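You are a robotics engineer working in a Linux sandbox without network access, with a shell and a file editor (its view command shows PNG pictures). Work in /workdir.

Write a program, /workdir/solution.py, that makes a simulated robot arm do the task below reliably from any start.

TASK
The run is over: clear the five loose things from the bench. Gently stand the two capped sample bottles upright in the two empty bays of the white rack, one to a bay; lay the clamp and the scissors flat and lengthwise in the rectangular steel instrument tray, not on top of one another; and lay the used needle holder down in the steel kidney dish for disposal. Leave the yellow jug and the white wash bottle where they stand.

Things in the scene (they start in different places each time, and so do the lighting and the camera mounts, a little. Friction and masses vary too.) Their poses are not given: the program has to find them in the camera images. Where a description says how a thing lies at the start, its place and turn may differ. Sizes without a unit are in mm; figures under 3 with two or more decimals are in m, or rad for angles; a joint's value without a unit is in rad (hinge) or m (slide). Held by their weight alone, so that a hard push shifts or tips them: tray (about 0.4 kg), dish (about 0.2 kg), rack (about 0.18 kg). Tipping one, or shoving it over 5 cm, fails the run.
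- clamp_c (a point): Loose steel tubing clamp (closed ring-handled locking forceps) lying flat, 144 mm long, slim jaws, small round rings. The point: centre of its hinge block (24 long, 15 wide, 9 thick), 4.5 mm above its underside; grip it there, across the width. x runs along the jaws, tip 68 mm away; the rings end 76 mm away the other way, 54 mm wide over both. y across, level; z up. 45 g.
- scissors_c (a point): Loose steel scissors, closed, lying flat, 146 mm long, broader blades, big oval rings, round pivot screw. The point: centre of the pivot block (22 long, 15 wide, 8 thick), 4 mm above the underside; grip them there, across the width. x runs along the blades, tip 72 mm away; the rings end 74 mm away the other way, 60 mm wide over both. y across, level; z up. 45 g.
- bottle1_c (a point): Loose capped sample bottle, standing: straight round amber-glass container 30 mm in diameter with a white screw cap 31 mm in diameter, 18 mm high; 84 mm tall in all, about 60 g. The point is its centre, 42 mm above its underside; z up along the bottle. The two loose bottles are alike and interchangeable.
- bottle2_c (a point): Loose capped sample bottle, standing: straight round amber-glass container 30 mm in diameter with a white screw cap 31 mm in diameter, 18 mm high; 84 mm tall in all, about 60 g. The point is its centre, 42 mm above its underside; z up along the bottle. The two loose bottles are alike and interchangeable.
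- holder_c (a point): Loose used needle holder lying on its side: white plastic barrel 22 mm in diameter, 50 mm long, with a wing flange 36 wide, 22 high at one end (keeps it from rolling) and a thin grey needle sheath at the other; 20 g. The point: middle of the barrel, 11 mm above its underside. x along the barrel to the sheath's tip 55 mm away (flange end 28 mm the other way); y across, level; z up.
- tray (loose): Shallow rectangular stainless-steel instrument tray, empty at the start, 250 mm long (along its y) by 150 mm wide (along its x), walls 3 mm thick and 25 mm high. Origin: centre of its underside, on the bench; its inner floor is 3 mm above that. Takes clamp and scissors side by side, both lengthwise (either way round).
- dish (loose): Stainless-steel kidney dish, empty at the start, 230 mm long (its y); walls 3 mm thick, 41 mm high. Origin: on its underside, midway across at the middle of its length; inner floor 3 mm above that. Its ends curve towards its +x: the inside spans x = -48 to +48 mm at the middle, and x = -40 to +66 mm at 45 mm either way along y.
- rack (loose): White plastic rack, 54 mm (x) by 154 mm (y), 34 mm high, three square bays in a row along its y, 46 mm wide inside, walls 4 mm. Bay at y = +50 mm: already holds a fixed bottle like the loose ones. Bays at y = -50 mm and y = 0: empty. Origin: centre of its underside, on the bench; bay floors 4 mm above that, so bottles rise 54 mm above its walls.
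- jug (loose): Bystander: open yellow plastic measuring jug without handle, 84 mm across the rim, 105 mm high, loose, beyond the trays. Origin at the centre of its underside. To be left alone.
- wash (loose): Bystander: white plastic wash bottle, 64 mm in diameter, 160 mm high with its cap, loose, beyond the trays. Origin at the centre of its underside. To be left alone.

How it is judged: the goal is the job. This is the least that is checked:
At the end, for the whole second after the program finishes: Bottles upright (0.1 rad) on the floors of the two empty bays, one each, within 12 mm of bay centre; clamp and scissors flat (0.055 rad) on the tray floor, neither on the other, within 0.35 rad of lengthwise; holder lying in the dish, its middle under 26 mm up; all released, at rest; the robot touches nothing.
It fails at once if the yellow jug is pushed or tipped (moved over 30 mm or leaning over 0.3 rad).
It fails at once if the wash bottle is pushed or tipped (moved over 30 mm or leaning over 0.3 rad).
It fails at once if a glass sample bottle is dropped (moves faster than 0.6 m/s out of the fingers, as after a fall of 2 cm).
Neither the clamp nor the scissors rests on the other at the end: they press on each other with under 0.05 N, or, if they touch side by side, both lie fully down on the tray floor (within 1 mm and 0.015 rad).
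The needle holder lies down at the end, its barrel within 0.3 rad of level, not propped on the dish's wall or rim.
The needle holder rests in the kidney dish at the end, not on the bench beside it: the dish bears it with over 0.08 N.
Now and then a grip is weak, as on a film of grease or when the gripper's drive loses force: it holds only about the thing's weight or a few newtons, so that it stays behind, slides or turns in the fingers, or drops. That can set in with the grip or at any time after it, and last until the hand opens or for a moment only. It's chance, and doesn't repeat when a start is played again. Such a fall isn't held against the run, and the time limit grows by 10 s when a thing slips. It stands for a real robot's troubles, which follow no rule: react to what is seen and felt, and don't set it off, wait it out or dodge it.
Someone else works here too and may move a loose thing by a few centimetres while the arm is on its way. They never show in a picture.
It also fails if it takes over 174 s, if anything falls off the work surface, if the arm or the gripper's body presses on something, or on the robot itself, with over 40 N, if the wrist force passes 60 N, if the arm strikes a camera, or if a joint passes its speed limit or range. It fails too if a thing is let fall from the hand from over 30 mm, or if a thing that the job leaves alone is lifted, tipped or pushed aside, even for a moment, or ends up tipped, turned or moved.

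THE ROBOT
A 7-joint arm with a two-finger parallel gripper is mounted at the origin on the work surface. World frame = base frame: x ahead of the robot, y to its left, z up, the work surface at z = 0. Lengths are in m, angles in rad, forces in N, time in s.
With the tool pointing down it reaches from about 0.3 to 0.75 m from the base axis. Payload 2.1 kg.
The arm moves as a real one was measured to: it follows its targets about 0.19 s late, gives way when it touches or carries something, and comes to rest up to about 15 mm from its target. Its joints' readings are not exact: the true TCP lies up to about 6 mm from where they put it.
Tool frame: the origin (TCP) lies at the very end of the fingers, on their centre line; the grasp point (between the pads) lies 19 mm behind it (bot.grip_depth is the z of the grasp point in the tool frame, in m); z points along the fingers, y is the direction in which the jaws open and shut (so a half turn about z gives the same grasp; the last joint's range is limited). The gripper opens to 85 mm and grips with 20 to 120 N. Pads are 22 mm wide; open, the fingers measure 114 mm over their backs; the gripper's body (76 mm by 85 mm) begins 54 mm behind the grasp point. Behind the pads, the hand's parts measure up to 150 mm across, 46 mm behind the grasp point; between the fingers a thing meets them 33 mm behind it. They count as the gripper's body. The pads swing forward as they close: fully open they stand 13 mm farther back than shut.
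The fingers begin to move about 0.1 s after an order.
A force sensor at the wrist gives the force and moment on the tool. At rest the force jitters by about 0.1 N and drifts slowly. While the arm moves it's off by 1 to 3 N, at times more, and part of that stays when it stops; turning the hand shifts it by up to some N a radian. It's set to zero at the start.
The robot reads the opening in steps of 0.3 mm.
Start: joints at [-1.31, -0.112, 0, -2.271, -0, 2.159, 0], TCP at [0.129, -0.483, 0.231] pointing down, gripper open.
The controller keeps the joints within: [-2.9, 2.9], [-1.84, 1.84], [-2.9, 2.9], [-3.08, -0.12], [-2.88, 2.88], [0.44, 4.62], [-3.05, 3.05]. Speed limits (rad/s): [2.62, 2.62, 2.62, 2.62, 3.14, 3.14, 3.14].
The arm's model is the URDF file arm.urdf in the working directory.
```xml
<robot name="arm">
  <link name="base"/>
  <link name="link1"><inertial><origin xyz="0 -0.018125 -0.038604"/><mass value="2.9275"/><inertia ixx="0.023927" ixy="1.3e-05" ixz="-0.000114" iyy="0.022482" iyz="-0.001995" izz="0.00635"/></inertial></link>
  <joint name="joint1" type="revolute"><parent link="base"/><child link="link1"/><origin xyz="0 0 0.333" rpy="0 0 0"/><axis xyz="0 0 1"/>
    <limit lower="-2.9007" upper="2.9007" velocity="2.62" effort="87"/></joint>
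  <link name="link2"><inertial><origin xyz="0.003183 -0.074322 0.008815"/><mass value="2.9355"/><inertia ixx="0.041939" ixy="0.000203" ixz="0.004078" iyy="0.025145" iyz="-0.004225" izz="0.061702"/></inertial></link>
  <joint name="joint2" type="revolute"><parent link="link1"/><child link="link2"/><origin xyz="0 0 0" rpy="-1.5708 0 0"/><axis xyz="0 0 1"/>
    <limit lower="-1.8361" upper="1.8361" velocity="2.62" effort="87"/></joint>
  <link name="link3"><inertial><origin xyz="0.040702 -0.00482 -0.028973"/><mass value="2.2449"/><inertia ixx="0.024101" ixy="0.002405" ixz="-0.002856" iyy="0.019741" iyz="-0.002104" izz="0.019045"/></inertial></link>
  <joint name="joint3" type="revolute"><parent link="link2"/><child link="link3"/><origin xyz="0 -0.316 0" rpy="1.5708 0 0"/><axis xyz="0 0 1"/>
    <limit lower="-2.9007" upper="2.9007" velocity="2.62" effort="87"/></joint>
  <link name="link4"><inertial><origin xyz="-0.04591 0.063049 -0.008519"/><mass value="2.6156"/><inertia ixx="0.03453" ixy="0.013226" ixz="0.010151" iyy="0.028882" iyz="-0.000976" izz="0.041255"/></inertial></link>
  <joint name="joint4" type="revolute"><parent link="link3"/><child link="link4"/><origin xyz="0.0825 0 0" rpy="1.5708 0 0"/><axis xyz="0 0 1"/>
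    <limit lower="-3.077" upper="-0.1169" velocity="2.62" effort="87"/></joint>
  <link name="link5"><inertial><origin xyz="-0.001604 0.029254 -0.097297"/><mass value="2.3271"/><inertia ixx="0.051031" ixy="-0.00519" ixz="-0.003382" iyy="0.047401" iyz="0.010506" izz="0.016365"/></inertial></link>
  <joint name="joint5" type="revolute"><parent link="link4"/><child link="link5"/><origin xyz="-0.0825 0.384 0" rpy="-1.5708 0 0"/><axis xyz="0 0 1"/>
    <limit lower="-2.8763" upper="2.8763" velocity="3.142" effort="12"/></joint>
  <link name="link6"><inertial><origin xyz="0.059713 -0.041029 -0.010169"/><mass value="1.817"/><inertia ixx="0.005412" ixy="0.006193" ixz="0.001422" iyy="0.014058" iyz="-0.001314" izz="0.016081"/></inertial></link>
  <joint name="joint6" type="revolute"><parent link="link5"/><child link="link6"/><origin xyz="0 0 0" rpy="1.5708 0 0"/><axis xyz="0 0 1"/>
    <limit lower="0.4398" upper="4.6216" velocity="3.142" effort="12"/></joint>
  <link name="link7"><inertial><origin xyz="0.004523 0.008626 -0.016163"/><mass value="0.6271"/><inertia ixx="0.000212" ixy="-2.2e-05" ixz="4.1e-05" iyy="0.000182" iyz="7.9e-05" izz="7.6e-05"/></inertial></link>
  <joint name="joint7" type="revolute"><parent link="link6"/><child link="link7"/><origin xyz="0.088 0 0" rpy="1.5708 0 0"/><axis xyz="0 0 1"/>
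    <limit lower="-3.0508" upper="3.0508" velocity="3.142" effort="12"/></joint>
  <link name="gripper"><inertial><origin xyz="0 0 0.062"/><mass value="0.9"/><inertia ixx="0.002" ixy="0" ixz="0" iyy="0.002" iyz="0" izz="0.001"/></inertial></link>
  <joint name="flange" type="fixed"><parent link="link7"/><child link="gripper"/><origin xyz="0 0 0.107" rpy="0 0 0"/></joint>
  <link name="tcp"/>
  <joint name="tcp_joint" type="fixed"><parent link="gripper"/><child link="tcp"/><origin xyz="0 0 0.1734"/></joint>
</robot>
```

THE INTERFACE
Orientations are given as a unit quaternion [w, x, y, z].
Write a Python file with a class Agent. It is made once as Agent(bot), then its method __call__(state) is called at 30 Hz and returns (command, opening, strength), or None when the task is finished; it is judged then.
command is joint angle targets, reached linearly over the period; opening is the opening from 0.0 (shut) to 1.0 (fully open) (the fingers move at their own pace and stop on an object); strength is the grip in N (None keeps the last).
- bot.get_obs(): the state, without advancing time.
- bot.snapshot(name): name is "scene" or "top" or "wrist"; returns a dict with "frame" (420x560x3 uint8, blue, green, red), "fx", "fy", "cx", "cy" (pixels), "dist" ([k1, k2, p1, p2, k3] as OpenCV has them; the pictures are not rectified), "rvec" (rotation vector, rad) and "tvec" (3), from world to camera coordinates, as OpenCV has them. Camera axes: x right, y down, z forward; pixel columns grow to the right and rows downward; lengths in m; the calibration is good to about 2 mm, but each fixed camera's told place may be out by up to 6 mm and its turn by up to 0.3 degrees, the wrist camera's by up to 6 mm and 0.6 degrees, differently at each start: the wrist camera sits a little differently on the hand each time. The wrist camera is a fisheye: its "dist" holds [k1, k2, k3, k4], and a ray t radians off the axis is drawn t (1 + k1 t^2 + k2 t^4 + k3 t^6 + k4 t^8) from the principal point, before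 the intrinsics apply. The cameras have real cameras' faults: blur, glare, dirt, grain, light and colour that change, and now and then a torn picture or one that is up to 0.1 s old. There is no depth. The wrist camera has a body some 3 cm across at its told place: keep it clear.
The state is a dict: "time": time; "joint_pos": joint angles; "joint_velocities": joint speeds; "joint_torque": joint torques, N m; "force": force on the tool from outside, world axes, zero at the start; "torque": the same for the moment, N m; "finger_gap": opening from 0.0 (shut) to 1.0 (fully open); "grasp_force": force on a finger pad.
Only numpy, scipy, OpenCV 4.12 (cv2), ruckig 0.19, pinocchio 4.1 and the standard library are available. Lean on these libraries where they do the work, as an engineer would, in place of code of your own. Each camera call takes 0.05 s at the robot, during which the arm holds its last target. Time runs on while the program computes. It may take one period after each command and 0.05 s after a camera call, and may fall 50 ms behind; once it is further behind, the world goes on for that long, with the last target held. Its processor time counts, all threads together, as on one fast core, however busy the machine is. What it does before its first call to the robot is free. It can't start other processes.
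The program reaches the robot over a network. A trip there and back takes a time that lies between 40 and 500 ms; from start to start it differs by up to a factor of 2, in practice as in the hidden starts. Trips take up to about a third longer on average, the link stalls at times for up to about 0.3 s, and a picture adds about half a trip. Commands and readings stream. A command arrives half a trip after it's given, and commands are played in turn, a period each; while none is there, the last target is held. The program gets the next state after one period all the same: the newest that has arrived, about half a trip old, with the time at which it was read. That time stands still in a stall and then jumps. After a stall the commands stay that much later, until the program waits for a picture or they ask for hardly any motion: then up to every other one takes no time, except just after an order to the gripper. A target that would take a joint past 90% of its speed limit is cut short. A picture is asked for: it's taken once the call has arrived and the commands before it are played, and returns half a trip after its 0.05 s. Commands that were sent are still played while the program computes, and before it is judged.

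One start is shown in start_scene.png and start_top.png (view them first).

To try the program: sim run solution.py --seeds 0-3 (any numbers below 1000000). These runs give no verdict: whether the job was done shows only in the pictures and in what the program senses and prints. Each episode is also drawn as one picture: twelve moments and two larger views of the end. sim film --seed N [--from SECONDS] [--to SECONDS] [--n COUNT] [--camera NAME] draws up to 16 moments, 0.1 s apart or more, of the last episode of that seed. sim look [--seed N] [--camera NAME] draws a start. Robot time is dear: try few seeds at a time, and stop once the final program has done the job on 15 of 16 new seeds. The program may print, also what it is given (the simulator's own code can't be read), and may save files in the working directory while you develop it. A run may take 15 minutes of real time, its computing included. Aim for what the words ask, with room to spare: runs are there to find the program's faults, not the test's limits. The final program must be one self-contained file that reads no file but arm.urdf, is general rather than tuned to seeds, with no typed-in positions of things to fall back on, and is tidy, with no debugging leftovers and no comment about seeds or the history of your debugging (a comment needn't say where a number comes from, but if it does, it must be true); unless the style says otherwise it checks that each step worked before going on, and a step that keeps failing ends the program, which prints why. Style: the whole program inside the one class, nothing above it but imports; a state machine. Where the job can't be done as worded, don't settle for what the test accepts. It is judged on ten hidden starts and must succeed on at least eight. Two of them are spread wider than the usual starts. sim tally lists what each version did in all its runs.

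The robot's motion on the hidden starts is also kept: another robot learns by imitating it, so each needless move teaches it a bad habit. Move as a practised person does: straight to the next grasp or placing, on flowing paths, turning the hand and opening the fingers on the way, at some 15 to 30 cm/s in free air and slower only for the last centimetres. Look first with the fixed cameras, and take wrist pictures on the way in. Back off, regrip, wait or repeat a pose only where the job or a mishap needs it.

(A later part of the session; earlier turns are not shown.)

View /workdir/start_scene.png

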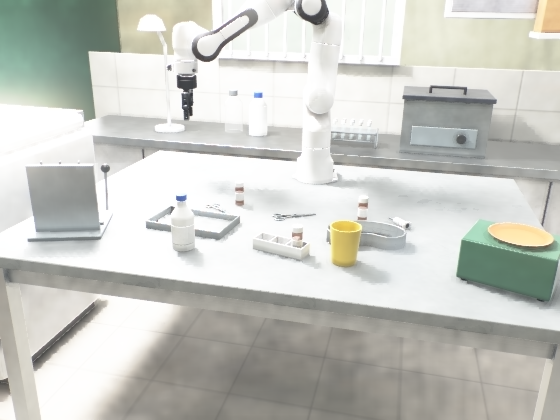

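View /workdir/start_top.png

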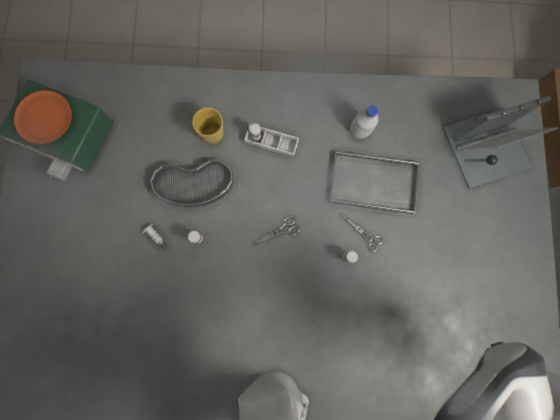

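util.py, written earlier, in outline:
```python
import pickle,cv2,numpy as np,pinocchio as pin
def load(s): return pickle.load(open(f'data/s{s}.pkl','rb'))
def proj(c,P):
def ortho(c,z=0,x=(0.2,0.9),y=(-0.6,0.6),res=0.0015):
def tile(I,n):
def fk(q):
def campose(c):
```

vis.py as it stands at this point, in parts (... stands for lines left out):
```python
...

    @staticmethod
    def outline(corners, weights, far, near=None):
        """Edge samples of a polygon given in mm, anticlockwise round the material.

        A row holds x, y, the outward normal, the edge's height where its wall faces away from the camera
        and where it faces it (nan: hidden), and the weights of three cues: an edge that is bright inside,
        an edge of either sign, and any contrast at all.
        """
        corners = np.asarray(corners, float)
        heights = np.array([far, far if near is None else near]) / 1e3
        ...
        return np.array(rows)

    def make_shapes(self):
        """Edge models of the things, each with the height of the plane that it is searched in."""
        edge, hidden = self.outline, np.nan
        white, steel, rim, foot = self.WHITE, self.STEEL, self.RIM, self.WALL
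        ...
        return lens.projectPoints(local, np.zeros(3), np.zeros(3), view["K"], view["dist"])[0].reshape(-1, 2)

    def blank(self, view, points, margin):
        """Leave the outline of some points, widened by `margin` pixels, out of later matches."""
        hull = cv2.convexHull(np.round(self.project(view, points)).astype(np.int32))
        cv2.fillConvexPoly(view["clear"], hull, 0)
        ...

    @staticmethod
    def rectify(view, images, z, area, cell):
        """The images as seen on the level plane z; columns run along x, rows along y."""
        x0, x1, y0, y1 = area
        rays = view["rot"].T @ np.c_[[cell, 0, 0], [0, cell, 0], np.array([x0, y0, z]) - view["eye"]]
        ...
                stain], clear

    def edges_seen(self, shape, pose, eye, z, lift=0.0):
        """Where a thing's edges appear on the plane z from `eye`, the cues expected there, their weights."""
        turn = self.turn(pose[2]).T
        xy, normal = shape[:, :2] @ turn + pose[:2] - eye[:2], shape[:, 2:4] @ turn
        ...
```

```bash
cd /workdir; cat > solution.py <<'E'
import itertools

import cv2
import numpy as np
import pinocchio as pin
import ruckig


class Agent:
    """Clears the bench: bottles to the rack, clamp and scissors to the tray, needle holder to the dish.

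    A state machine. Each state is a generator that yields once per control period and returns the name
    of the next state:

        survey > choose > approach > sight > reach > grip > carry > aim > lower > release > choose ... > finish

    A failed check leads back to `approach` or `carry`, through `recover` when the thing has left the
    fingers and through `seek` when it is not where it was expected. Poses on the bench are (x, y, yaw).
    """

    DT = 1 / 30
    MAX_SETBACKS = 6                      # for one thing
    BENCH = (0.20, 0.80, -0.58, 0.58)     # the part that is searched: x from, to, y from, to
    INNER_REACH, OUTER_REACH = 0.28, 0.79
    SPEED, TOUCH_SPEED, TURN_SPEED = 0.28, 0.025, 1.5

    # The arm behaves as a spring and damper in the joints plus one at the flange, with dry friction in
    # the joints and some weight at the hand that the URDF lacks. Fitted to its torque readings.
    JOINT_SPRING = np.diag([40.0, 30, 50, 25, 35, 25, 10])
    JOINT_DAMPER = np.diag([4.0, 6, 5, 5, 3, 2, 1])
    FLANGE_SPRING = np.diag([400.0] * 3 + [15.0] * 3)
    FLANGE_DAMPER = np.diag([37.0] * 3 + [2.0] * 3)
    FRICTION = np.array([0.85, 1.0, 0.0, 0.75, 0.0, 0.68, 0.3])
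    EXTRA_WEIGHT = 2.1

    # width: where it is gripped; opening: of the jaws on the way in; grasp: height of the fingertips;
    # radius: reach from the grasp; seen: least match score that counts as seeing it.
    KINDS = {
        "bottle": dict(home="rack", width=0.031, opening=0.066, grasp=0.054, top=0.084, radius=0.016, seen=0.35),
        "clamp": dict(home="tray", width=0.015, opening=0.042, grasp=0.0, top=0.009, radius=0.080, seen=0.33),
        "scissors": dict(home="tray", width=0.015, opening=0.042, grasp=0.0, top=0.008, radius=0.080, seen=0.33),
        "holder": dict(home="dish", width=0.022, opening=0.048, grasp=0.0, top=0.022, radius=0.055, seen=0.35),
        "rack": dict(floor=0.004, top=0.034, seen=0.25),
        "tray": dict(floor=0.003, top=0.025, seen=0.18),
        "dish": dict(floor=0.003, top=0.041, seen=0.15),
    }
    JAW = 0.085
    GRIP_FORCE = 35.0
    RELEASE_PLAY = 0.014

    def __init__(self, bot):
        cv2.setNumThreads(1)
        self.bot = bot
        self.model = pin.buildModelFromUrdf("arm.urdf")
        self.data = self.model.createData()
        self.tcp, self.flange = self.model.getFrameId("tcp"), self.model.getFrameId("gripper")
        self.shapes = self.make_shapes()

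        self.level = self.make_axes(3)        # x, y, yaw of the hand
        self.height = self.make_axes(1)
        self.q = self.dq = None               # where the joints should be, and how fast they should go
        self.drag = np.zeros(7)               # -1 to 1: which way each joint is working against friction
        self.trim = np.zeros(2)               # level push that takes out the remaining position error
        self.still = 0                        # periods since the level motion ended
        self.opening, self.strength = self.JAW, self.GRIP_FORCE
        self.bench_z = 0.0                    # the height that the joint readings give to the bench

        self.mount = np.zeros(4)              # wrist camera's error in its own frame: x, y, z, roll
        self.homes, self.bystanders, self.things = {}, [], []
        self.thing = self.target = None
        self.holding = False
        self.in_hand, self.grasp_z = np.zeros(3), 0.0

        self.obs = None
        self.state, self.steps = None, None
        self.enter("survey")

    def __call__(self, state):
        self.obs = state
        if self.q is None:
            self.start_motion()
        if self.holding and self.gap() < self.spec("width") - 0.006:
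            self.enter(self.setback("it left the fingers", "recover"))
        while self.state != "done":
            try:
                next(self.steps)
                return self.command(), self.opening / self.JAW, self.strength
            except StopIteration as end:
                self.enter(end.value)
        return None

    def enter(self, state):
        self.state = state
        if state != "done":
            self.steps = getattr(self, "state_" + state)()

    def setback(self, why, retry):
        """Note a failed check; the next state is `retry` unless this thing keeps failing."""
        self.holding = self.holding and retry != "recover"
        self.thing["setbacks"] += 1
        print(f"{self.obs['time']:.1f} s, {self.thing['kind']}: {why}")
        if self.thing["setbacks"] <= self.MAX_SETBACKS:
            return retry
        print(f"Giving up: the {self.thing['kind']} keeps failing.")
        return "finish"

    def spec(self, name):
        return self.KINDS[self.thing["kind"]][name]

    # ------------------------------------------------------------------ states

    def state_survey(self):
        """Find everything with the fixed cameras, and the wrist camera's true place on the hand."""
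        for _ in range(4):
            if self.calibrate_wrist(self.picture("wrist")):
                break
        else:
            print("Giving up: the wrist camera does not show the fingers.")
            return "done"
        for _ in range(4):
            top, side = self.picture("top"), self.picture("scene")
            self.bystanders = self.find_bystanders(top)
            missing = self.find_homes(top)
            if not missing:
                break
            yield
        else:
            print(f"Giving up: cannot find the {' or the '.join(missing)}.")
            return "done"
        for kind in ("holder", "bottle", "bottle", "scissors", "clamp"):
            thing = dict(kind=kind, pose=None, placed=False, setbacks=0, ruled_out=[])
            self.find_thing(thing, top, side)
            self.things.append(thing)
            self.blank_thing(top, thing["kind"], thing["pose"])
        return "choose"

    def state_choose(self):
        """Take the bottles first, as they stand in the hand's way, and always the nearest thing."""
        left = [thing for thing in self.things if not thing["placed"]]
        if not left:
            print(f"{self.obs['time']:.1f} s: all five things are put away.")
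            return "finish"
        here = self.hand()[:2]
        self.thing = min(left, key=lambda t: (t["kind"] != "bottle", np.linalg.norm(t["pose"][:2] - here)))
        return "approach"
        yield

    def state_approach(self):
        self.target = self.plan_grasp()
        yield from self.travel(self.target, max(self.spec("top") + 0.035, 0.10), self.spec("opening"))
        return "sight"

    def state_sight(self):
        """Fix the thing's pose from close by; it may have been moved."""
        for span in (0.06, 0.13):
            if self.spot_thing(self.picture("wrist"), span):
                break
        else:
            return self.setback("not where it was expected", "seek")
        if self.thing["setbacks"] and self.is_home():
            self.thing["placed"] = True
            return "choose"
        seen_from, self.target = self.target, self.plan_grasp()
        if np.linalg.norm((self.target - seen_from) * [1, 1, 0.1]) > 0.09:
            return self.setback("it has moved a long way", "approach")
        return "reach"
        yield

    def state_reach(self):
        """Come down round the thing; for a lying one, until the fingertips touch what it lies on."""
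        goal = self.bench_z + self.spec("grasp")
        lying = self.spec("grasp") == 0
        touch = yield from self.descend(self.target, self.spec("top") + 0.015, goal, feel=lying)
        if touch is not None and touch > goal + 0.0075:
            return self.setback("the fingers landed on something", "approach")
        if lying and touch is not None:
            self.bench_z = touch
            self.move_z(touch + 0.0015)
        return "grip"

    def state_grip(self):
        self.opening, self.strength = 0.0, self.GRIP_FORCE
        gaps = []
        while len(gaps) < 45:
            yield
            gaps.append(self.gap())
            closed = gaps[-1] < self.spec("opening") - 0.006 and np.ptp(gaps[-3:]) < 0.0005
            if closed and (self.obs["grasp_force"] > 0.4 * self.GRIP_FORCE or gaps[-1] < 0.003):
                break
        if abs(self.gap() - self.spec("width")) > 0.004:
            yield from self.open_jaws(self.spec("opening"))
            return self.setback(f"the jaws closed to {gaps[-1] * 1e3:.0f} mm", "approach")
        hand, self.grasp_z = self.hand_read()
        along = self.relative(hand, self.thing["pose"])
        self.in_hand = np.array([along[0], 0.0, np.pi * round(along[2] / np.pi)])
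        self.holding = True
        return "carry"

    def state_carry(self):
        self.target = self.plan_place(self.in_hand, self.hand()[2])[0]
        lookout = self.target.copy()
        if self.thing["kind"] == "bottle":    # stop short, or the bottle would hide its bay
            side = np.sign(self.relative(self.target, self.hand())[1])
            lookout = self.compose(self.target, [0.0, 0.05 * side, 0.0])
        yield from self.travel(lookout, self.spec("grasp") + 0.10, 0.0)
        return "aim"

    def state_aim(self):
        """Fix the container's pose from close by, and how the thing sits in the fingers."""
        home = self.spec("home")
        for span in (0.06, 0.11):
            view = self.picture("wrist")
            pose, score = self.search(view, home, self.around(self.homes[home], span),
                                      self.homes[home][2] + np.arange(-0.45, 0.46, 0.075), 2)[0]
            if score > self.KINDS[home]["seen"]:
                break
        else:
            return self.setback(f"cannot see the {home}", "carry")
        self.shift_home(home, pose)
        self.target = self.plan_place(self.in_hand, self.hand()[2])[0]
        return "lower"
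        yield

    def state_lower(self):
        """Lower the thing until it is felt to stand on the container's floor."""
        home = self.KINDS[self.spec("home")]
        floor = self.grasp_z + home["floor"]
        touch = yield from self.descend(self.target, floor + home["top"] + 0.01, floor, feel=True)
        if touch is None:
            return self.setback("no floor was felt", "carry")
        if touch > floor + 0.009:
            return self.setback(f"it met something {(touch - floor) * 1e3:.0f} mm above the floor", "carry")
        self.move_z(touch)
        return "release"

    def state_release(self):
        """Let go, and see while the jaws open that the thing stays as it was put."""
        self.holding = False
        self.thing["pose"] = self.compose(self.hand_read()[0], self.in_hand)
        self.opening = self.spec("width") + self.RELEASE_PLAY
        for _ in range(6):
            yield
        view = self.picture("wrist")
        yield from self.open_jaws(self.opening)
        floor = self.KINDS[self.spec("home")]["floor"]
        pose, score = self.refine(view, self.thing["kind"], self.thing["pose"], floor)
        self.note(pose, score)
        if not self.is_home():
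            return self.setback("it does not lie as it should", "approach")
        self.thing["placed"] = True
        return "choose"

    def note(self, *a):
        pass

    def state_recover(self):
        """The thing has slipped out: stop, and look for it where that happened."""
        self.thing["pose"] = self.compose(self.hand_read()[0], self.in_hand)
        return "approach"
        yield

    def state_seek(self):
        """Swing the arm out of the fixed cameras' way and search the whole bench for the thing."""
        self.thing["ruled_out"].append(self.thing["pose"])
        bearing = np.copysign(1.3, self.hand()[1])
        aside = np.array([0.45 * np.cos(bearing), 0.45 * np.sin(bearing), bearing])
        yield from self.travel(aside, 0.22, self.opening)
        top, side = self.picture("top"), self.picture("scene")
        self.bystanders = self.find_bystanders(top)
        for name, pose in self.homes.items():
            self.blank_thing(top, name, pose)
        for other in self.things:
            if other is not self.thing:
                self.blank_thing(top, other["kind"], other["pose"])
        self.find_thing(self.thing, top, side)
        return "approach"

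    def state_finish(self):
        """Rise clear of everything and stop."""
        self.holding = False
        self.move_level(self.hand())
        self.move_z(max(self.hand_z(), self.spec("top") + 0.06))
        while not (self.level["arrived"] and self.height["arrived"]):
            yield
        return "done"

    # ------------------------------------------------------------------ moves

    def travel(self, goal, z, opening):
        """Rise, cross to `goal` and settle to the height z, in one sweep and as low as is safe."""
        here = self.hand()
        way = goal[:2] - here[:2]
        first = here[:2] + way * min(1.0, 0.03 / (np.linalg.norm(way) + 1e-6))
        leave = max(self.safe_height(here[:2], first) - 0.02, self.bench_z + 0.02)
        self.move_level(here)
        crossing = False
        while True:
            if not crossing and self.hand_z() >= leave:
                crossing, self.opening = True, opening
                self.move_level(goal)
            clear = max(z, self.safe_height(self.hand()[:2], goal[:2]), 0 if crossing else leave + 0.01)
            self.move_z(clear)
            yield
            if crossing and self.level["arrived"] and self.height["arrived"]:
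                return

    def descend(self, goal, line_up_z, z, feel):
        """Line up with `goal` above `line_up_z` and come down to z, or if `feel`, on until something is felt.

        Returns the height read at the first touch, or None if there was none.
        """
        forces = [self.obs["force"][2]]
        slow_z, end_z = (z + 0.007, z - 0.012) if feel else (z, z)
        self.move_level(goal)
        waited = 0
        while waited < (12 if feel else 1):
            if self.hand_z() < slow_z + 0.002 and feel:
                self.move_z(end_z, self.TOUCH_SPEED)
            elif self.level["arrived"]:
                self.move_z(slow_z, 0.16, -self.TOUCH_SPEED if feel else 0.0)
            else:
                self.move_z(min(line_up_z, self.hand_z()), 0.16)
            yield
            forces.append(self.obs["force"][2])
            fast = abs(self.hand_read_speed()) > 2 * self.TOUCH_SPEED
            if forces[-1] - np.median(forces[-20:]) > (4.5 if fast else 2.5):
                return self.hand_read()[1]
            waited += abs(self.hand_z() - end_z) < 1e-4
        return None

    def open_jaws(self, opening):
        self.opening = opening
        for _ in range(30):
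            if self.gap() > opening - 0.004:
                return
            yield

    # ------------------------------------------------------------------ arm control

    def make_axes(self, count):
        goal = ruckig.InputParameter(count)
        goal.synchronization = ruckig.Synchronization.Phase
        return dict(planner=ruckig.Ruckig(count, self.DT), goal=goal, step=ruckig.OutputParameter(count),
                    arrived=True)

    def start_motion(self):
        self.q, self.dq = np.array(self.obs["joint_pos"], float), np.zeros(7)
        hand, z = self.hand_read()
        self.level["goal"].current_position = self.straightened(hand)
        self.height["goal"].current_position = [z]
        self.move_level(hand)
        self.move_z(z)

    def straightened(self, pose, back=False):
        """Map to (or back from) the plane in which level moves are straight; they then skirt the base."""
        radius = np.hypot(pose[0], pose[1])
        power = radius ** 8 + self.INNER_REACH ** 8 * (1 if back else -1)
        return np.r_[np.asarray(pose[:2]) * max(power, 1e-8) ** 0.125 / radius, pose[2]]

    def move_level(self, pose):
        goal = self.level["goal"]
        goal.target_position = self.straightened(pose)
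        way = np.subtract(goal.target_position, goal.current_position)[:2]
        share = np.maximum(np.abs(way) / (np.linalg.norm(way) + 1e-9), 0.3)
        if np.linalg.norm(goal.current_velocity[:2]) > 0.02:
            share = np.ones(2)
        goal.max_velocity = [*(self.SPEED * share), self.TURN_SPEED]
        goal.max_acceleration = [*(0.8 * share), 4.0]
        goal.max_jerk = [*(5.0 * share), 25.0]
        self.level["arrived"] = False

    def move_z(self, z, speed=0.22, end_speed=0.0):
        goal = self.height["goal"]
        goal.target_position, goal.target_velocity = [z], [end_speed]
        goal.max_velocity, goal.max_acceleration, goal.max_jerk = [speed], [0.8], [5.0]
        self.height["arrived"] = False

    def hand(self):
        """The hand's planned pose at this moment."""
        return self.straightened(self.level["goal"].current_position, back=True)

    def hand_z(self):
        return self.height["goal"].current_position[0]

    def hand_read(self):
        """The hand's pose and height by the joint readings."""
        q = np.asarray(self.obs["joint_pos"], float)
        frame = self.tool_frame(q)
        yaw, turns = np.arctan2(frame.rotation[1, 0], frame.rotation[0, 0]), q[0] + q[2] - q[6]
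        return np.r_[frame.translation[:2], turns + self.wrap(yaw - turns)], frame.translation[2]

    def hand_read_speed(self):
        return self.jacobian(self.obs["joint_pos"], self.tcp)[2] @ self.obs["joint_velocities"]

    def gap(self):
        return self.obs["finger_gap"] * self.JAW

    def tool_frame(self, q):
        pin.framesForwardKinematics(self.model, self.data, np.asarray(q, float))
        return self.data.oMf[self.tcp].copy()

    def jacobian(self, q, frame):
        return pin.computeFrameJacobian(self.model, self.data, np.asarray(q, float), frame,
                                        pin.LOCAL_WORLD_ALIGNED)

    def joints_for(self, pose, z):
        """Joint angles next to the present ones that point the tool down at a pose, with the elbow upright."""
        rotation, q = pin.rpy.rpyToMatrix(np.pi, 0.0, pose[2]), self.q.copy()
        for _ in range(3):
            frame = self.tool_frame(q)
            error = np.r_[np.r_[pose[:2], z] - frame.translation, pin.log3(rotation @ frame.rotation.T), -q[2]]
            jac = np.vstack([self.jacobian(q, self.tcp), np.eye(7)[2]])
            q += np.linalg.solve(jac.T @ jac + 1e-5 * np.eye(7), jac.T @ error)
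        return q

    def command(self):
        """Advance the planned motion a period; aim the targets off by what lag, friction and weight will take."""
        for axes in (self.level, self.height):
            axes["arrived"] = axes["planner"].update(axes["goal"], axes["step"]) == ruckig.Result.Finished
            axes["step"].pass_to_input(axes["goal"])
        q = self.joints_for(self.hand(), self.hand_z())
        dq = (q - self.q) / self.DT
        ddq = (dq - self.dq) / self.DT
        self.drag = np.clip(self.drag + np.clip((q - self.q) / 0.0006, -0.5, 0.5), -1, 1)
        self.q, self.dq = q, dq

        self.still = self.still + 1 if self.level["arrived"] else 0
        if self.still > 8 and self.state in ("reach", "lower"):
            self.trim = np.clip(self.trim + 30.0 * (self.hand() - self.hand_read()[0])[:2], -2.5, 2.5)
        elif not self.still:
            self.trim *= 0.9

        jac = self.jacobian(q, self.flange)
        spring = self.JOINT_SPRING + jac.T @ self.FLANGE_SPRING @ jac
        damper = self.JOINT_DAMPER + jac.T @ self.FLANGE_DAMPER @ jac
        torque = (damper @ dq + 0.7 * pin.crba(self.model, self.data, q) @ ddq + self.FRICTION * self.drag
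                  + jac[:3].T @ np.r_[self.trim, self.EXTRA_WEIGHT])
        return np.clip(q + np.linalg.solve(spring, torque), self.model.lowerPositionLimit + 0.03,
                       self.model.upperPositionLimit - 0.03)

    # ------------------------------------------------------------------ planning

    @staticmethod
    def wrap(angle, period=2 * np.pi):
        return (angle + period / 2) % period - period / 2

    @staticmethod
    def turn(yaw):
        return np.array([[np.cos(yaw), -np.sin(yaw)], [np.sin(yaw), np.cos(yaw)]])

    def compose(self, frame, local):
        return np.r_[frame[:2] + self.turn(frame[2]) @ local[:2], frame[2] + local[2]]

    def relative(self, frame, pose):
        return np.r_[(pose[:2] - frame[:2]) @ self.turn(frame[2]), self.wrap(pose[2] - frame[2])]

    @staticmethod
    def around(pose, span):
        return pose[0] - span, pose[0] + span, pose[1] - span, pose[1] + span

    def contour(self, kind, pose):
        """Points along a thing's edges, from above."""
        shape = self.shapes[kind][1]
        return shape[shape[:, 8] >= 0][::4, :2] @ self.turn(pose[2]).T + pose[:2]

    def obstacles(self):
        """Everything but the thing being handled, as upright cylinders (x, y, radius, top)."""
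        rows = [self.bystanders, [[*self.compose(self.homes["rack"], [0, 0.05, 0])[:2], 0.016, 0.088]]]
        others = [(t["kind"], t["pose"]) for t in self.things if t is not self.thing]
        for kind, pose in [*self.homes.items(), *others]:
            top = self.KINDS[kind]["top"] + (0.004 if kind not in self.homes else 0.0)
            points = self.contour(kind, pose)
            rows.append(np.c_[points, np.zeros(len(points)), np.full(len(points), top)])
        return np.vstack([np.reshape(row, (-1, 4)) for row in rows])

    def safe_height(self, start, end):
        """The fingertip height at which the hand and its load pass over all that is along a straight way."""
        blocks = self.obstacles()
        if not self.holding:
            blocks = np.vstack([blocks, [*self.thing["pose"][:2], self.spec("radius"), self.spec("top")]])
        way = end - start
        along = np.clip((blocks[:, :2] - start) @ way / (way @ way + 1e-9), 0, 1)
        distance = np.linalg.norm(blocks[:, :2] - start - along[:, None] * way, axis=1) - blocks[:, 2]
        parts = [(0.075, 0.0), (0.105, 0.05)]         # fingers and linkage: reach, height above the tips
        if self.holding:
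            parts.append((self.spec("radius") + 0.035, -self.spec("grasp")))
        return max(np.max(blocks[distance < reach, 3], initial=0.0) - rise for reach, rise in parts) + 0.025

    def crowding(self, blocks, hand, z, opening, load=None):
        """A cost for how near the hand, and the outline of its load, come to obstacles; 0 with room to spare."""
        half = opening / 2
        parts = np.array([(x, s * y, radius, rise) for s in (1, -1) for x, y, radius, rise in [
            (0, half + 0.006, 0.012, 0.0), (0, half + 0.018, 0.018, 0.045), (0, 0.05, 0.022, 0.06)]]
            + [(0, 0, 0.045, 0.06), (-0.072, 0.019, 0.025, 0.115)])
        parts[:, :2] = parts[:, :2] @ self.turn(hand[2]).T + hand[:2]
        if load is not None:
            parts = np.vstack([parts, np.c_[load, np.zeros((len(load), 2))]])
        blocks = blocks[np.linalg.norm(blocks[:, :2] - hand[:2], axis=1) < 0.17]
        room = np.linalg.norm(parts[:, None, :2] - blocks[:, :2], axis=2) - parts[:, 2:3] - blocks[:, 2]
        room = np.min(room[z + parts[:, 3:] < blocks[:, 3] + 0.004], initial=1.0)
        return (max(0.016 - room, 0.0) / 0.005) ** 2

    def yaws_near(self, position, yaws):
        """All turns of the given hand yaws that the last joint can reach at a position."""
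        bearing = np.arctan2(position[1], position[0])
        turns = (np.add.outer(yaws, 2 * np.pi * np.arange(-2, 3))).ravel()
        return turns[np.abs(turns - bearing) < 2.75]

    def plan_grasp(self):
        """The hand pose for the grasp that has room and takes the least turning, the placing included."""
        pose, blocks, now = self.thing["pose"], self.obstacles(), self.hand()[2]
        across = self.homes[self.spec("home")][2] + np.pi / 2
        if self.thing["kind"] == "bottle":
            yaws = np.r_[self.wrap(across + np.arange(24) * np.pi / 12), self.wrap(now)]
        else:
            yaws = self.wrap(pose[2] + np.array([0, np.pi]))
        placings = self.yaws_near(self.homes[self.spec("home")], [across, across - np.pi])
        hands = [np.r_[pose[:2], yaw] for yaw in self.yaws_near(pose, yaws)]
        turning = 3.0 if self.state == "sight" else 1.0
        return min(hands, key=lambda hand: turning * abs(hand[2] - now) + 1.1 * np.abs(placings - hand[2]).min()
                   + self.crowding(blocks, hand, self.spec("grasp"), self.spec("opening")))

    def spots(self):
        """Poses that the thing may take in its container's frame, each with a cost."""
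        kind, home = self.thing["kind"], self.spec("home")
        there = [self.relative(self.homes[home], t["pose"]) for t in self.things
                 if t["placed"] and self.KINDS[t["kind"]]["home"] == home]
        for way in (1, -1):
            yaw = way * np.pi / 2
            if kind == "bottle":
                for y, skew in itertools.product((0.0, -0.05), (0.0, 0.25, -0.25, 0.5, -0.5)):
                    if all(abs(y - other[1]) > 0.025 for other in there):
                        yield [0.0, y, yaw + skew], 3 * abs(skew) - 10 * y
            elif kind == "holder":
                for skew in (0.0, 0.25, -0.25):
                    yield [0.003, -0.008 * way, yaw + skew], 2 * abs(skew)
            elif not there:                   # rings towards an end, which leaves most room for the other
                for x in (0.029, -0.029):
                    yield [x, -0.028 * way, yaw], 0.0
            else:
                for x, y in itertools.product((0.027, 0.031, 0.035), (-0.03, -0.015, 0.0, 0.015, 0.03)):
                    yield [-np.copysign(x, there[0][0]), y, yaw], 5 * abs(y)

    def plan_place(self, in_hand, yaw_now):
        """The hand pose that puts the thing in its container with room round it and the least turning."""
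        kind, home = self.thing["kind"], self.spec("home")
        blocks, here = self.obstacles(), self.hand()
        z = self.spec("grasp") + self.KINDS[home]["floor"]
        options = []
        for spot, cost in self.spots():
            pose = self.compose(self.homes[home], np.array(spot))
            hand = self.compose(pose, self.relative(in_hand, np.zeros(3)))
            load = None if kind == "bottle" else self.contour(kind, pose)
            cost += self.crowding(blocks, hand, z, self.spec("width") + self.RELEASE_PLAY, load)
            cost += np.linalg.norm(hand[:2] - here[:2]) * (20.0 if self.state == "aim" else 1.0)
            for yaw in self.yaws_near(hand, [self.wrap(hand[2])]):
                options.append((np.r_[hand[:2], yaw], cost + abs(yaw - yaw_now) * (3 if self.state == "aim" else 1)))
        return min(options, key=lambda option: option[1])

    def shift_home(self, home, pose):
        """Take a container's newly seen pose; what is in it has moved along."""
        for thing in self.things:
            if thing["placed"] and self.KINDS[thing["kind"]]["home"] == home:
                thing["pose"] = self.compose(pose, self.relative(self.homes[home], thing["pose"]))
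        self.homes[home] = pose

    def is_home(self):
        """Whether the thing's pose is one in which it may stay."""
        kind, home = self.thing["kind"], self.spec("home")
        x, y, yaw = local = self.relative(self.homes[home], self.thing["pose"])
        if kind == "bottle":
            return abs(x) < 0.012 and min(abs(y), abs(y + 0.05)) < 0.012
        outline = self.contour(kind, local)
        if kind == "holder":
            return np.abs(outline[:, 0] - 0.005).max() < 0.045 and np.abs(outline[:, 1]).max() < 0.085
        apart = all(np.linalg.norm(self.contour(t["kind"], t["pose"])[:, None]
                                   - self.contour(kind, self.thing["pose"]), axis=2).min() > 0.004
                    for t in self.things if t["placed"] and self.KINDS[t["kind"]]["home"] == home)
        return (apart and (np.abs(outline) < [0.072, 0.122]).all()
                and abs(self.wrap(yaw - np.pi / 2, np.pi)) < 0.25)

    # ------------------------------------------------------------------ finding things

    def find_bystanders(self, top):
        """The jug and the wash bottle, by their colours, as cylinders; they are blanked out of `top`."""
        area, cell, found = (0.3, 1.0, -0.55, 0.55), 0.004, []
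        for z, height, radius, size, tint in [(0.07, 0.105, 0.048, 0.07, [-1.0, 0.5, 0.5]),
                                              (0.155, 0.16, 0.036, 0.025, [1.0, -0.5, -0.5])]:
            colour = self.rectify(top, [top["frame"]], z, area, cell)[0].astype(np.float32)
            strength = cv2.GaussianBlur(colour @ np.float32(tint), (0, 0), size / cell / 4)
            strength -= np.median(strength)
            labels = cv2.connectedComponents((strength > 0.5 * strength.max()).astype(np.uint8))[1]
            row, col = np.argwhere(labels == labels.flat[strength.argmax()]).mean(0)
            x, y = area[0] + col * cell, area[2] + row * cell
            found.append([x, y, radius, height])
            self.blank(top, [[x + radius * np.cos(a), y + radius * np.sin(a), h]
                             for a in np.arange(12) * np.pi / 6 for h in (0, height)], 1)
        return found

    def find_homes(self, top):
        """Locate the three containers and blank them out of `top`; returns those that were not seen."""
        missing = []
        for name in ("tray", "dish", "rack"):
            pose, score = self.search(top, name, self.BENCH, np.arange(-0.7, 0.71, 0.07), 3)[0]
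            if score < self.KINDS[name]["seen"]:      # not turned the usual way
                pose, score = self.search(top, name, self.BENCH, np.arange(-np.pi, np.pi, 0.07), 3)[0]
            if score < self.KINDS[name]["seen"]:
                missing.append(name)
            self.homes[name] = pose
            self.blank_thing(top, name, pose)
        return missing

    def yaws_to_try(self, kind):
        return np.linspace(0, 2 * np.pi, {"bottle": 1, "holder": 24}.get(kind, 40), endpoint=False)

    def find_thing(self, thing, top, side):
        """Set a thing's pose to its likeliest match on the whole bench."""
        kind = thing["kind"]
        matches = self.search(top, kind, self.BENCH, self.yaws_to_try(kind), 8 if kind == "bottle" else 3)
        if kind == "bottle":                  # a cap can vanish in glare, so the side view of the glass counts too
            blue, green, red = cv2.split(cv2.blur(side["frame"].astype(np.float32), (5, 3)))
            amber = red - green - 0.5 * np.maximum(green - blue, 0)
            amber = cv2.dilate(np.clip((amber - np.median(amber)) / 15, 0, 1), np.ones((9, 7), np.uint8))
            at = self.project(side, [[*pose[:2], 0.057] for pose, _ in matches]).astype(np.float32)
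            bonus = 0.3 * cv2.remap(amber, at[None], None, cv2.INTER_LINEAR)[0]
            matches = [(pose, score + extra) for (pose, score), extra in zip(matches, bonus)]
        thing["pose"] = max(matches, key=lambda match: match[1] - sum(
            0.3 for wrong in thing["ruled_out"] if np.linalg.norm(wrong[:2] - match[0][:2]) < 0.04))[0]

    def spot_thing(self, view, span):
        """Update the thing's pose from a wrist view, if it is seen within `span` of where it was."""
        thing = self.thing
        steel = thing["kind"] in ("clamp", "scissors")
        others = [t["pose"][:2] for t in self.things if t is not thing and t["kind"] in (
            ("clamp", "scissors") if steel else (thing["kind"],))]
        if thing["kind"] == "bottle":
            others.append(self.compose(self.homes["rack"], [0, 0.05, 0])[:2])
        matches = self.search(view, thing["kind"], self.around(thing["pose"], span),
                              self.yaws_to_try(thing["kind"]), 3)
        matches = [(pose, score) for pose, score in matches
                   if all(np.linalg.norm(pose[:2] - other) > 0.025 for other in others)]
        if not matches:
            return False
        (pose, score), kind = matches[0], thing["kind"]
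        if steel:                             # the two are easily mistaken for each other from afar
            twin = "clamp" if kind == "scissors" else "scissors"
            twin_pose, twin_score = self.refine(view, twin, pose)
            if twin_score > score:
                pose, score, kind = twin_pose, twin_score, twin
        if score < self.spec("seen"):
            return False
        thing["pose"], thing["kind"] = pose, kind
        return True

    # ------------------------------------------------------------------ shapes

    @staticmethod
    def outline(corners, weights, far, near=None):
        """Edge samples of a polygon given in mm, anticlockwise round the material.

        A row holds x, y, the outward normal, the edge's height where its wall faces away from the camera
        and where it faces it (nan: hidden), and the weights of three cues: an edge that is bright inside,
        an edge of either sign, and standing out from the background.
        """
        corners = np.asarray(corners, float)
        heights = np.array([far, far if near is None else near]) / 1e3
        rows = []
        for start, side in zip(corners, np.roll(corners, -1, axis=0) - corners):
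            length = np.hypot(*side)
            count = max(1, round(length / 3))
            for u in (np.arange(count) + 0.5) / count:
                rows.append([*(start + u * side) / 1e3, side[1] / length, -side[0] / length, *heights,
                             *np.multiply(weights, length / count)])
        return np.array(rows)

    def make_shapes(self):
        """Edge models of the things, each with the height of the plane that it is searched in."""
        edge, hidden = self.outline, np.nan
        white, rim, faint, bare = (1, 0, 0), (0.6, 0.4, 0), (0, 0.5, 0), (0, 0, -0.6)
        wire, blade = (0.4, 0.2, 0.4), (0.7, 0.4, 0.7)

        def box(x0, x1, y0, y1):
            return [(x0, y0), (x1, y0), (x1, y1), (x0, y1)]

        def oval(x, y, a, b):
            t = np.linspace(0, 2 * np.pi, 24, endpoint=False)
            return np.c_[x + a * np.cos(t), y + b * np.sin(t)]

        def mirrored(half):
            return half + [(x, -y) for x, y in half[::-1] if y]

        def instrument(body, shank, x, y, a, b):
            (x0, y0), (x1, y1) = shank
            parts = [edge(mirrored(body), blade, 6),
                     edge(mirrored([(84, 14), (0, 21), (-45, 41), (-72, 41), (-88, 22)]), bare, 0)]
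            for s in (1, -1):
                parts += [edge([(x1, s * y1 - 2), (x0, s * y0 - 2), (x0, s * y0 + 2), (x1, s * y1 + 2)], wire, 4),
                          edge(oval(x, s * y, a, b), wire, 4), edge(oval(x, s * y, a - 4, b - 4)[::-1], wire, 4)]
            return 0.005, np.vstack(parts)

        def basin(inside, height):
            inside = np.asarray(inside, float)
            sides = np.roll(inside, -1, axis=0) - inside
            after = sides[:, ::-1] * [1, -1] / np.hypot(*sides.T)[:, None]
            before = np.roll(after, 1, axis=0)
            outside = inside + 3 * (after + before) / (1 + (after * before).sum(1))[:, None]
            return height / 1e3, np.vstack([edge(outside, rim, height), edge(inside[::-1], rim, height),
                                            edge(outside, faint, hidden, 0), edge(inside[::-1], faint, hidden, 3)])

        return {
            "clamp": instrument([(68, 3.2), (44, 3.2), (44, 5), (12, 5), (12, 7.5), (-12, 7.5)],
                                [(-12, 4), (-52, 11)], -63, 15, 12.5, 12),
            "scissors": instrument([(72, 2), (42, 4.5), (40, 6), (11, 6.5), (11, 7.5), (-11, 7.5)],
                                   [(-11, 4), (-40, 13)], -56, 16, 18, 13.5),
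            "holder": (0.012, np.vstack([
                edge(mirrored([(31, 5), (25, 5), (25, 11), (-24, 11), (-24, 18), (-28, 18)]), white, 12),
                edge(box(32, 55, -3, 3), faint, 11)])),
            "bottle": (0.076, edge(oval(0, 0, 15.5, 15.5), white, 84, 66)),
            "tray": basin(box(-72, 72, -122, 122), 25),
            "dish": basin(mirrored([(48, 0), (51, 18), (59.5, 36), (70.5, 55), (71, 79), (56, 100), (34, 112),
                                    (9, 111.5), (-11, 99), (-31, 73), (-43.5, 40), (-48, 0)]), 41),
            "rack": (0.034, np.vstack([edge(box(-27, 27, -77, 77), white, 34),
                                       edge(box(-23, 23, -73, -27)[::-1], white, 34),
                                       edge(box(-23, 23, -23, 23)[::-1], white, 34),
                                       edge(box(-27, 27, -77, 77), faint, hidden, 0),
                                       edge(oval(0, 50, 15.5, 15.5), white, 88, 70)])),
        }

    # ------------------------------------------------------------------ pictures

    def picture(self, name):
        """A snapshot with its pose (camera to world) unpacked; a wrist view is corrected and has the hand masked."""
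        shot = self.bot.snapshot(name)
        self.obs = self.bot.get_obs()
        rot = cv2.Rodrigues(np.asarray(shot["rvec"], float))[0].T
        view = dict(frame=shot["frame"], rot=rot, eye=-rot @ np.asarray(shot["tvec"], float),
                    K=np.array([[shot["fx"], 0, shot["cx"]], [0, shot["fy"], shot["cy"]], [0, 0, 1.0]]),
                    dist=np.asarray(shot["dist"], float), clear=np.ones(shot["frame"].shape[:2], np.float32),
                    gray=cv2.cvtColor(shot["frame"], cv2.COLOR_BGR2GRAY).astype(np.float32))
        if name == "wrist":
            if self.state == "survey":
                self.camera_on_hand = self.tool_frame(self.obs["joint_pos"]).actInv(pin.SE3(rot, view["eye"]))
            view["hand"] = pin.SE3(rot, view["eye"]) * self.camera_on_hand.inverse()
            view.update(self.remounted(view, self.mount))
            self.blank_hand(view)
            view["eye"] = view["eye"] - [0, 0, self.bench_z]
        return view

    @staticmethod
    def remounted(view, error):
        return dict(view, eye=view["eye"] + view["rot"] @ error[:3],
                    rot=view["rot"] @ pin.rpy.rpyToMatrix(0.0, 0.0, error[3]))

    def calibrate_wrist(self, view):
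        """Find the wrist camera's mounting error from where it shows the open pads' edges."""
        tip, face, side = -0.0185, self.JAW / 2, 0.0107
        edges = []                            # from, to, and a direction that leads off the pad
        for s, seen_to in ((1, -0.048), (-1, -0.032)):
            edges += [([-side, s * (face + 0.001), tip], [-side, s * (face + 0.006), tip], [-1, 0, 0]),
                      ([-0.008, s * face, tip], [0.007, s * face, tip], [0, -s, 0]),
                      ([side, s * face, tip - 0.004], [side, s * face, seen_to], [1, -s, 0])]
        points = np.vstack([np.linspace(a, b, 10) for a, b, _ in edges])

        def pixels(local, error=np.zeros(4)):
            return self.project(self.remounted(view, error), local @ view["hand"].rotation.T + view["hand"].translation)

        at = pixels(points)
        along, off = (pixels(points + 1e-4 * np.repeat(d, 10, axis=0)) - at for d in (
            [np.subtract(b, a) for a, b, _ in edges], [e[2] for e in edges]))
        normal = along[:, ::-1] * [1, -1] / np.linalg.norm(along, axis=1)[:, None]
        normal *= np.sign((normal * off).sum(1))[:, None]
        units = np.array([1e-3, 1e-3, 1e-3, 0.002])
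        slopes = np.stack([pixels(points, step) - at for step in np.diag(units)])
        error, grid = np.zeros(4), np.array(list(itertools.product(range(-2, 3), repeat=4)))
        for step in (3.0, 1.5, 0.7, 0.3, 0.12):
            gray = cv2.GaussianBlur(view["gray"], (0, 0), max(step, 0.8))
            slope = cv2.merge([cv2.Scharr(gray, -1, i, 1 - i, scale=1 / 32) for i in (1, 0)])
            trials = error + step * grid
            spots = (at + np.tensordot(trials, slopes, 1)).astype(np.float32)
            contrast = (cv2.remap(slope, spots, None, cv2.INTER_LINEAR) * normal).sum(2)
            scores = np.sqrt(contrast.clip(0)).mean(1) * (1 - 2e-4 * (trials ** 2).sum(1))
            error, contrast = trials[scores.argmax()], contrast[scores.argmax()]
        if np.percentile(contrast, 20) < 2 or np.abs(error[:3]).max() > 9:
            return False
        self.mount = error * units
        return True

    @staticmethod
    def project(view, points):
        local = ((np.asarray(points, float) - view["eye"]) @ view["rot"]).reshape(-1, 1, 3)
        lens = cv2.fisheye if len(view["dist"]) == 4 else cv2
        return lens.projectPoints(local, np.zeros(3), np.zeros(3), view["K"], view["dist"])[0].reshape(-1, 2)

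    def blank(self, view, points, margin):
        """Leave the outline of some points, widened by `margin` pixels, out of later matches."""
        hull = cv2.convexHull(np.round(self.project(view, points)).astype(np.int32))
        cv2.fillConvexPoly(view["clear"], hull, 0)
        cv2.polylines(view["clear"], [hull], True, 0, 2 * margin + 1)

    def blank_thing(self, view, kind, pose, lift=0.0):
        points = self.contour(kind, pose)
        self.blank(view, [[*p, lift + z] for p in points for z in (0, self.KINDS[kind]["top"])], 2)
        if kind == "rack":
            self.blank_thing(view, "bottle", self.compose(pose, [0, 0.05, 0]), 0.004)

    def blank_hand(self, view):
        half = self.gap() / 2
        tip = np.sqrt(0.0572 ** 2 - (half - 0.005) ** 2) - 0.061      # the pads swing back as they open
        boxes = [((-0.019, 0.019), (-0.05, 0.05), (-0.085, -0.13))]
        for s in (1, -1):
            boxes += [((-0.011, 0.011), (s * half, s * (half + 0.011)), (tip, tip - 0.04)),
                      ((-0.019, 0.019), (s * (half + 0.002), s * (half + 0.03)), (tip - 0.04, -0.1)),
                      ((-0.014, 0.014), (s * (half + 0.02), s * 0.075), (tip - 0.052, -0.12))]
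        for box in boxes:
            self.blank(view, [view["hand"].act(np.array(p)) for p in itertools.product(*box)], 2)
        if self.holding:
            hand = np.r_[view["hand"].translation[:2], self.hand_read()[0][2]]
            self.blank_thing(view, self.thing["kind"], self.compose(hand, self.in_hand),
                             view["hand"].translation[2] - self.spec("grasp"))

    @staticmethod
    def rectify(view, images, z, area, cell):
        """The images as seen on the level plane z; columns run along x, rows along y."""
        x0, x1, y0, y1 = area
        rays = view["rot"].T @ np.c_[[cell, 0, 0], [0, cell, 0], np.array([x0, y0, z]) - view["eye"]]
        size = (round((x1 - x0) / cell) + 1, round((y1 - y0) / cell) + 1)
        lens = cv2.fisheye if len(view["dist"]) == 4 else cv2
        maps = lens.initUndistortRectifyMap(view["K"], view["dist"], np.linalg.inv(rays), np.eye(3), size,
                                            cv2.CV_32FC1)
        return [cv2.remap(image, *maps, cv2.INTER_LINEAR) for image in images]

    def cues(self, view, shape, z, area, cell, soft):
        """The cues that a shape uses, on the plane z, and a mask of where that plane is in sight.

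        Cues 0 and 1 are the edge direction, 2 and 3 the same without its sign, 4 is standing out from the
        background. An edge counts fully once it is well over `soft` times the grain of the picture.
        """
        gray, clear = self.rectify(view, [view["gray"], view["clear"]], z, area, cell)
        pixel = float((view["eye"][2] - z) / view["K"][0, 0] / cell)
        gray = cv2.GaussianBlur(gray, (0, 0), 0.6 * pixel)
        gx, gy = (cv2.Scharr(gray, -1, i, 1 - i, scale=pixel / 32) for i in (1, 0))
        clear = cv2.erode((clear > 0.99).astype(np.float32), np.ones((3, 3), np.uint8))
        size = cv2.magnitude(gx, gy) + 1e-6
        grain = max(float(np.median(size[::3, ::3])), 0.6)
        gain = clear / np.sqrt(size ** 2 + (soft * grain) ** 2)
        cues = {0: gx * gain, 1: gy * gain}
        if shape[:, 7].any():
            cues.update({2: (gx * gx - gy * gy) * gain / size, 3: 2 * gx * gy * gain / size})
        if shape[:, 8].any():
            background = cv2.medianBlur(gray.astype(np.uint8), int(0.05 / cell) | 1)
            stain = cv2.dilate(np.abs(gray - background), np.ones((3, 3), np.uint8))
            cues[4] = clear * stain / np.sqrt(stain ** 2 + (8 * grain) ** 2)
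        return cues, clear

    def edges_seen(self, shape, pose, eye, z, lift=0.0):
        """Where a thing's edges appear on the plane z from `eye`, the cues expected there, their weights."""
        turn = self.turn(pose[2]).T
        xy, normal = shape[:, :2] @ turn + pose[:2] - eye[:2], shape[:, 2:4] @ turn
        height = np.where((xy * normal).sum(1) < 0, shape[:, 5], shape[:, 4]) + lift
        nx, ny = normal.T
        expected = np.array([-nx, -ny, nx * nx - ny * ny, 2 * nx * ny, np.ones(len(nx))]) * shape.T[[6, 6, 7, 7, 8]]
        seen = ~np.isnan(height)
        spots = eye[:2] + xy * ((eye[2] - z) / (eye[2] - height))[:, None]
        return spots[seen], expected[:, seen], shape[seen, 6:].sum(1).clip(0)

    def refine(self, view, kind, pose, lift=0.0):
        """The best fit of a thing within some 9 mm of `pose`, and its score (1: every edge is strong)."""
        z, shape = self.shapes[kind]
        z, eye, pose = z + lift, view["eye"], np.array(pose, float)
        radius = np.hypot(*shape[:, :2].T).max()
        cell = min(0.8 * (eye[2] - z) / view["K"][0, 0], 0.002)
        spots = self.edges_seen(shape, pose, eye, z, lift)[0]
        low, high = spots.min(0) - 0.02, spots.max(0) + 0.02
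        cues, clear = self.cues(view, shape, z, (low[0], high[0], low[1], high[1]), cell, 8.0)
        steps = np.arange(-2, 3)
        shifts = np.array(list(itertools.product(steps, steps)))[:, None]
        for step in (0.003, 0.0012, 0.0004):
            smooth = {k: cv2.GaussianBlur(cue, (0, 0), max(0.4 * step / cell, 0.5)) for k, cue in cues.items()}
            score, start = -np.inf, pose
            for turn in (steps * step / radius if kind != "bottle" else [0]):
                spots, expected, weights = self.edges_seen(shape, start + [0, 0, turn], eye, z, lift)
                at = ((spots + shifts * step - low) / cell).astype(np.float32)
                in_sight = cv2.remap(clear, at, None, cv2.INTER_LINEAR) @ weights
                scores = sum(cv2.remap(cue, at, None, cv2.INTER_LINEAR) @ expected[k] for k, cue in smooth.items())
                scores /= np.maximum(in_sight, 0.65 * weights.sum())
                if scores.max() > score:
                    score, pose = scores.max(), start + [*shifts[scores.argmax(), 0] * step, turn]
        return pose, score

    def search(self, view, kind, area, yaws, count):
        """The `count` best matches (pose, score) of a thing with its centre in `area` and in reach, best first."""
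        z, shape = self.shapes[kind]
        cell, eye = 0.004, view["eye"]
        half = int(np.hypot(*shape[:, :2].T).max() / cell) + 4
        cues = self.cues(view, shape, z, np.add(area, half * cell * np.array([-1, 1, -1, 1])), cell / 2, 4.0)[0]
        if kind in ("clamp", "scissors", "tray", "dish"):     # thin steel has no steady sign at this scale
            del cues[0], cues[1]
        cues = {k: cv2.pyrDown(cue) for k, cue in cues.items()}
        extent = np.array(next(iter(cues.values())).shape)
        size = [cv2.getOptimalDFTSize(int(n)) for n in extent]
        spectra = {k: cv2.dft(np.pad(cue, [(0, n) for n in size - extent])) for k, cue in cues.items()}
        rows, cols = extent - 2 * half
        middle = np.array([area[0] + area[1], area[2] + area[3]]) / 2
        best, best_yaw = np.full((rows, cols), -1, np.float32), np.zeros((rows, cols))
        for yaw in yaws:
            spots, expected, weights = self.edges_seen(shape, np.r_[middle, yaw], eye, z)
            col, row = np.clip(np.round((spots - middle) / cell).astype(int) + half, 0, 2 * half).T
            product = 0
            for k, spectrum in spectra.items():
                stencil = np.zeros(size, np.float32)
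                np.add.at(stencil, (row, col), (expected[k] / weights.sum()).astype(np.float32))
                product += cv2.mulSpectrums(spectrum, cv2.dft(stencil, nonzeroRows=2 * half + 1), 0, conjB=True)
            score = cv2.idft(product, flags=cv2.DFT_SCALE | cv2.DFT_REAL_OUTPUT)[:rows, :cols]
            best_yaw[score > best] = yaw
            best = np.maximum(best, score)
        xs, ys = area[0] + cell * np.arange(cols), area[2] + cell * np.arange(rows)
        best[np.hypot(xs, ys[:, None]) > self.OUTER_REACH] = -1
        matches = []
        for _ in range(count):
            row, col = np.unravel_index(best.argmax(), best.shape)
            cv2.circle(best, (int(col), int(row)), 2 if kind in ("tray", "dish") else 6, -1, -1)
            matches.append(self.refine(view, kind, [xs[col], ys[row], best_yaw[row, col]]))
        return sorted(matches, key=lambda match: -match[1])
E
cat > t6.py <<'E'
from util import *
import time,sys,glob
from solution import Agent
np.set_printoptions(precision=2,suppress=True,linewidth=200)
class Bot:
    def __init__(s,d): s.d=d
    def snapshot(s,n): return s.d[n]
    def get_obs(s): return s.d['st']
R=pickle.load(open('R.pkl','rb'));GT=pickle.load(open('GT.pkl','rb'));M=[]
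for s in range(28):
    d=load(s); a=Agent(Bot(d)); t=time.process_time(); a(d['st']); t=time.process_time()-t
    G=[p for k,p in R[s][3:6]]+GT[s]
    M.append(a.mount*1e3)
    print(s,a.state,f'{t:.2f}',a.mount*1e3,[round(1e3*min(np.hypot(*(x['pose']-g)[:2]) for g in G)) for x in a.things],[round(1e3*np.hypot(*(a.homes[k]-p)[:2])) for k,p in R[s][:3]],np.array(a.bystanders)[:,:2].ravel(), a.things[2]['pose'] if s==9 else '')
print(np.mean(M,0),np.std(M,0))
E
export OMP_NUM_THREADS=1 OPENBLAS_NUM_THREADS=1; python t6.py
```

```text
0 approach 2.41 [-2.48 -3.   -0.58 -4.52] [0, 0, 0, 0, 1] [0, 0, 0] [ 0.8   0.27  0.86 -0.27] 
1 approach 1.91 [ 3.58 -1.8  -1.78 -2.48] [0, 0, 0, 0, 2] [0, 0, 0] [ 0.81  0.23  0.76 -0.23] 
2 approach 2.03 [-1.1  -3.   -4.   -1.68] [0, 0, 0, 0, 0] [0, 0, 0] [ 0.79 -0.19  0.78  0.22] 
3 approach 1.91 [-0.52  0.52  0.64  0.32] [0, 0, 0, 3, 190] [1, 0, 1] [ 0.81  0.25  0.77 -0.24] 
4 approach 2.33 [-0.18  3.18 -5.64  3.16] [0, 0, 0, 1, 2] [0, 0, 0] [ 0.73 -0.21  0.77  0.25] 
5 approach 2.22 [-2.08  5.42 -3.42 -9.52] [0, 0, 1, 3, 3] [0, 1, 0] [ 0.75 -0.18  0.75  0.18] 
6 approach 2.62 [-2.08 -0.68  1.88 -1.12] [0, 0, 0, 9, 1] [0, 0, 0] [ 0.77  0.28  0.81 -0.21] 
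7 approach 1.82 [ 1.2   0.3  -0.66 -2.12] [0, 0, 0, 2, 1] [0, 0, 0] [ 0.75 -0.23  0.73  0.2 ] 
8 approach 2.25 [ 1.9  -0.58 -1.28  1.52] [0, 1, 1, 0, 1] [0, 0, 0] [ 0.75  0.27  0.75 -0.25] 
9 approach 2.17 [-2.88  0.3  -1.04 -5.76] [0, 0, 252, 1, 0] [0, 1, 0] [ 0.75  0.21  0.74 -0.24] [0.28 0.34 0.  ]
10 approach 2.33 [ 3.18 -1.78 -4.96 -2.72] [0, 0, 1, 0, 1] [14, 0, 0] [ 0.74 -0.24  0.73  0.17] 
11 survey 1.60 [ -2.3   -3.3   -5.02 -10.52] [] [0, 1, 1] [ 0.75  0.23  0.75 -0.22] 
12 approach 1.85 [ 0.    1.68  2.26 -3.68] [0, 0, 0, 0, 0] [0, 0, 0] [ 0.79 -0.23  0.8   0.18] 
13 approach 1.88 [-3.52 -0.12  0.52 -4.48] [0, 0, 1, 1, 1] [0, 0, 0] [ 0.75  0.25  0.75 -0.2 ] 
14 approach 2.01 [-1.68 -1.9  -1.6  -1.52] [0, 0, 0, 1, 2] [0, 0, 0] [ 0.77  0.19  0.76 -0.23] 
15 approach 1.92 [5.48 0.96 1.66 7.52] [1, 0, 0, 0, 0] [0, 0, 0] [ 0.78 -0.27  0.77  0.23] 
16 approach 2.05 [  0.3   -3.3    0.22 -10.32] [0, 0, 0, 0, 2] [0, 0, 0] [ 0.8   0.25  0.76 -0.22] 
17 approach 1.87 [  0.18   3.12   2.32 -12.16] [0, 0, 0, 2, 2] [0, 0, 1] [ 0.75 -0.22  0.74  0.2 ] 
18 approach 2.13 [-0.98 -3.52  0.7   1.52] [0, 0, 0, 0, 1] [0, 1, 1] [ 0.73  0.28  0.76 -0.27] 
19 approach 1.93 [ 2.58 -0.52 -2.54 -4.48] [0, 0, 0, 0, 0] [0, 0, 0] [ 0.77  0.28  0.71 -0.19] 
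20 approach 1.65 [-0.52  0.4   0.52  1.52] [0, 0, 0, 0, 2] [1, 0, 1] [ 0.78 -0.27  0.72  0.22] 
21 approach 1.71 [-0.42  2.3  -0.28  1.52] [0, 0, 0, 0, 1] [0, 0, 0] [ 0.77 -0.28  0.77  0.25] 
22 approach 1.69 [-0.58 -0.52 -4.32 10.52] [0, 0, 1, 0, 0] [0, 0, 11] [ 0.73  0.23  0.79 -0.27] 
23 approach 1.45 [-1.32 -1.9   2.6  -8.68] [0, 0, 0, 0, 0] [0, 0, 0] [ 0.74 -0.22  0.67  0.31] 
24 approach 1.20 [ 3.92  5.38 -2.   -2.72] [0, 0, 0, 0, 0] [1, 0, 1] [ 0.78 -0.25  0.77  0.19] 
25 approach 1.06 [ 3.18 -1.9  -1.66 -1.32] [0, 0, 0, 1, 1] [0, 1, 0] [ 0.88 -0.26  0.73  0.23] 
26 approach 1.50 [ 0.52 -4.1  -1.62 -9.92] [0, 0, 0, 0, 2] [0, 12, 0] [ 0.77  0.2   0.75 -0.21] 
27 approach 1.04 [-3.58  1.68 -3.9   1.52] [0, 0, 1, 0, 0] [0, 0, 0] [ 0.79  0.24  0.8  -0.22] 
[-0.01 -0.24 -1.18 -2.52] [2.33 2.51 2.35 5.28]
```

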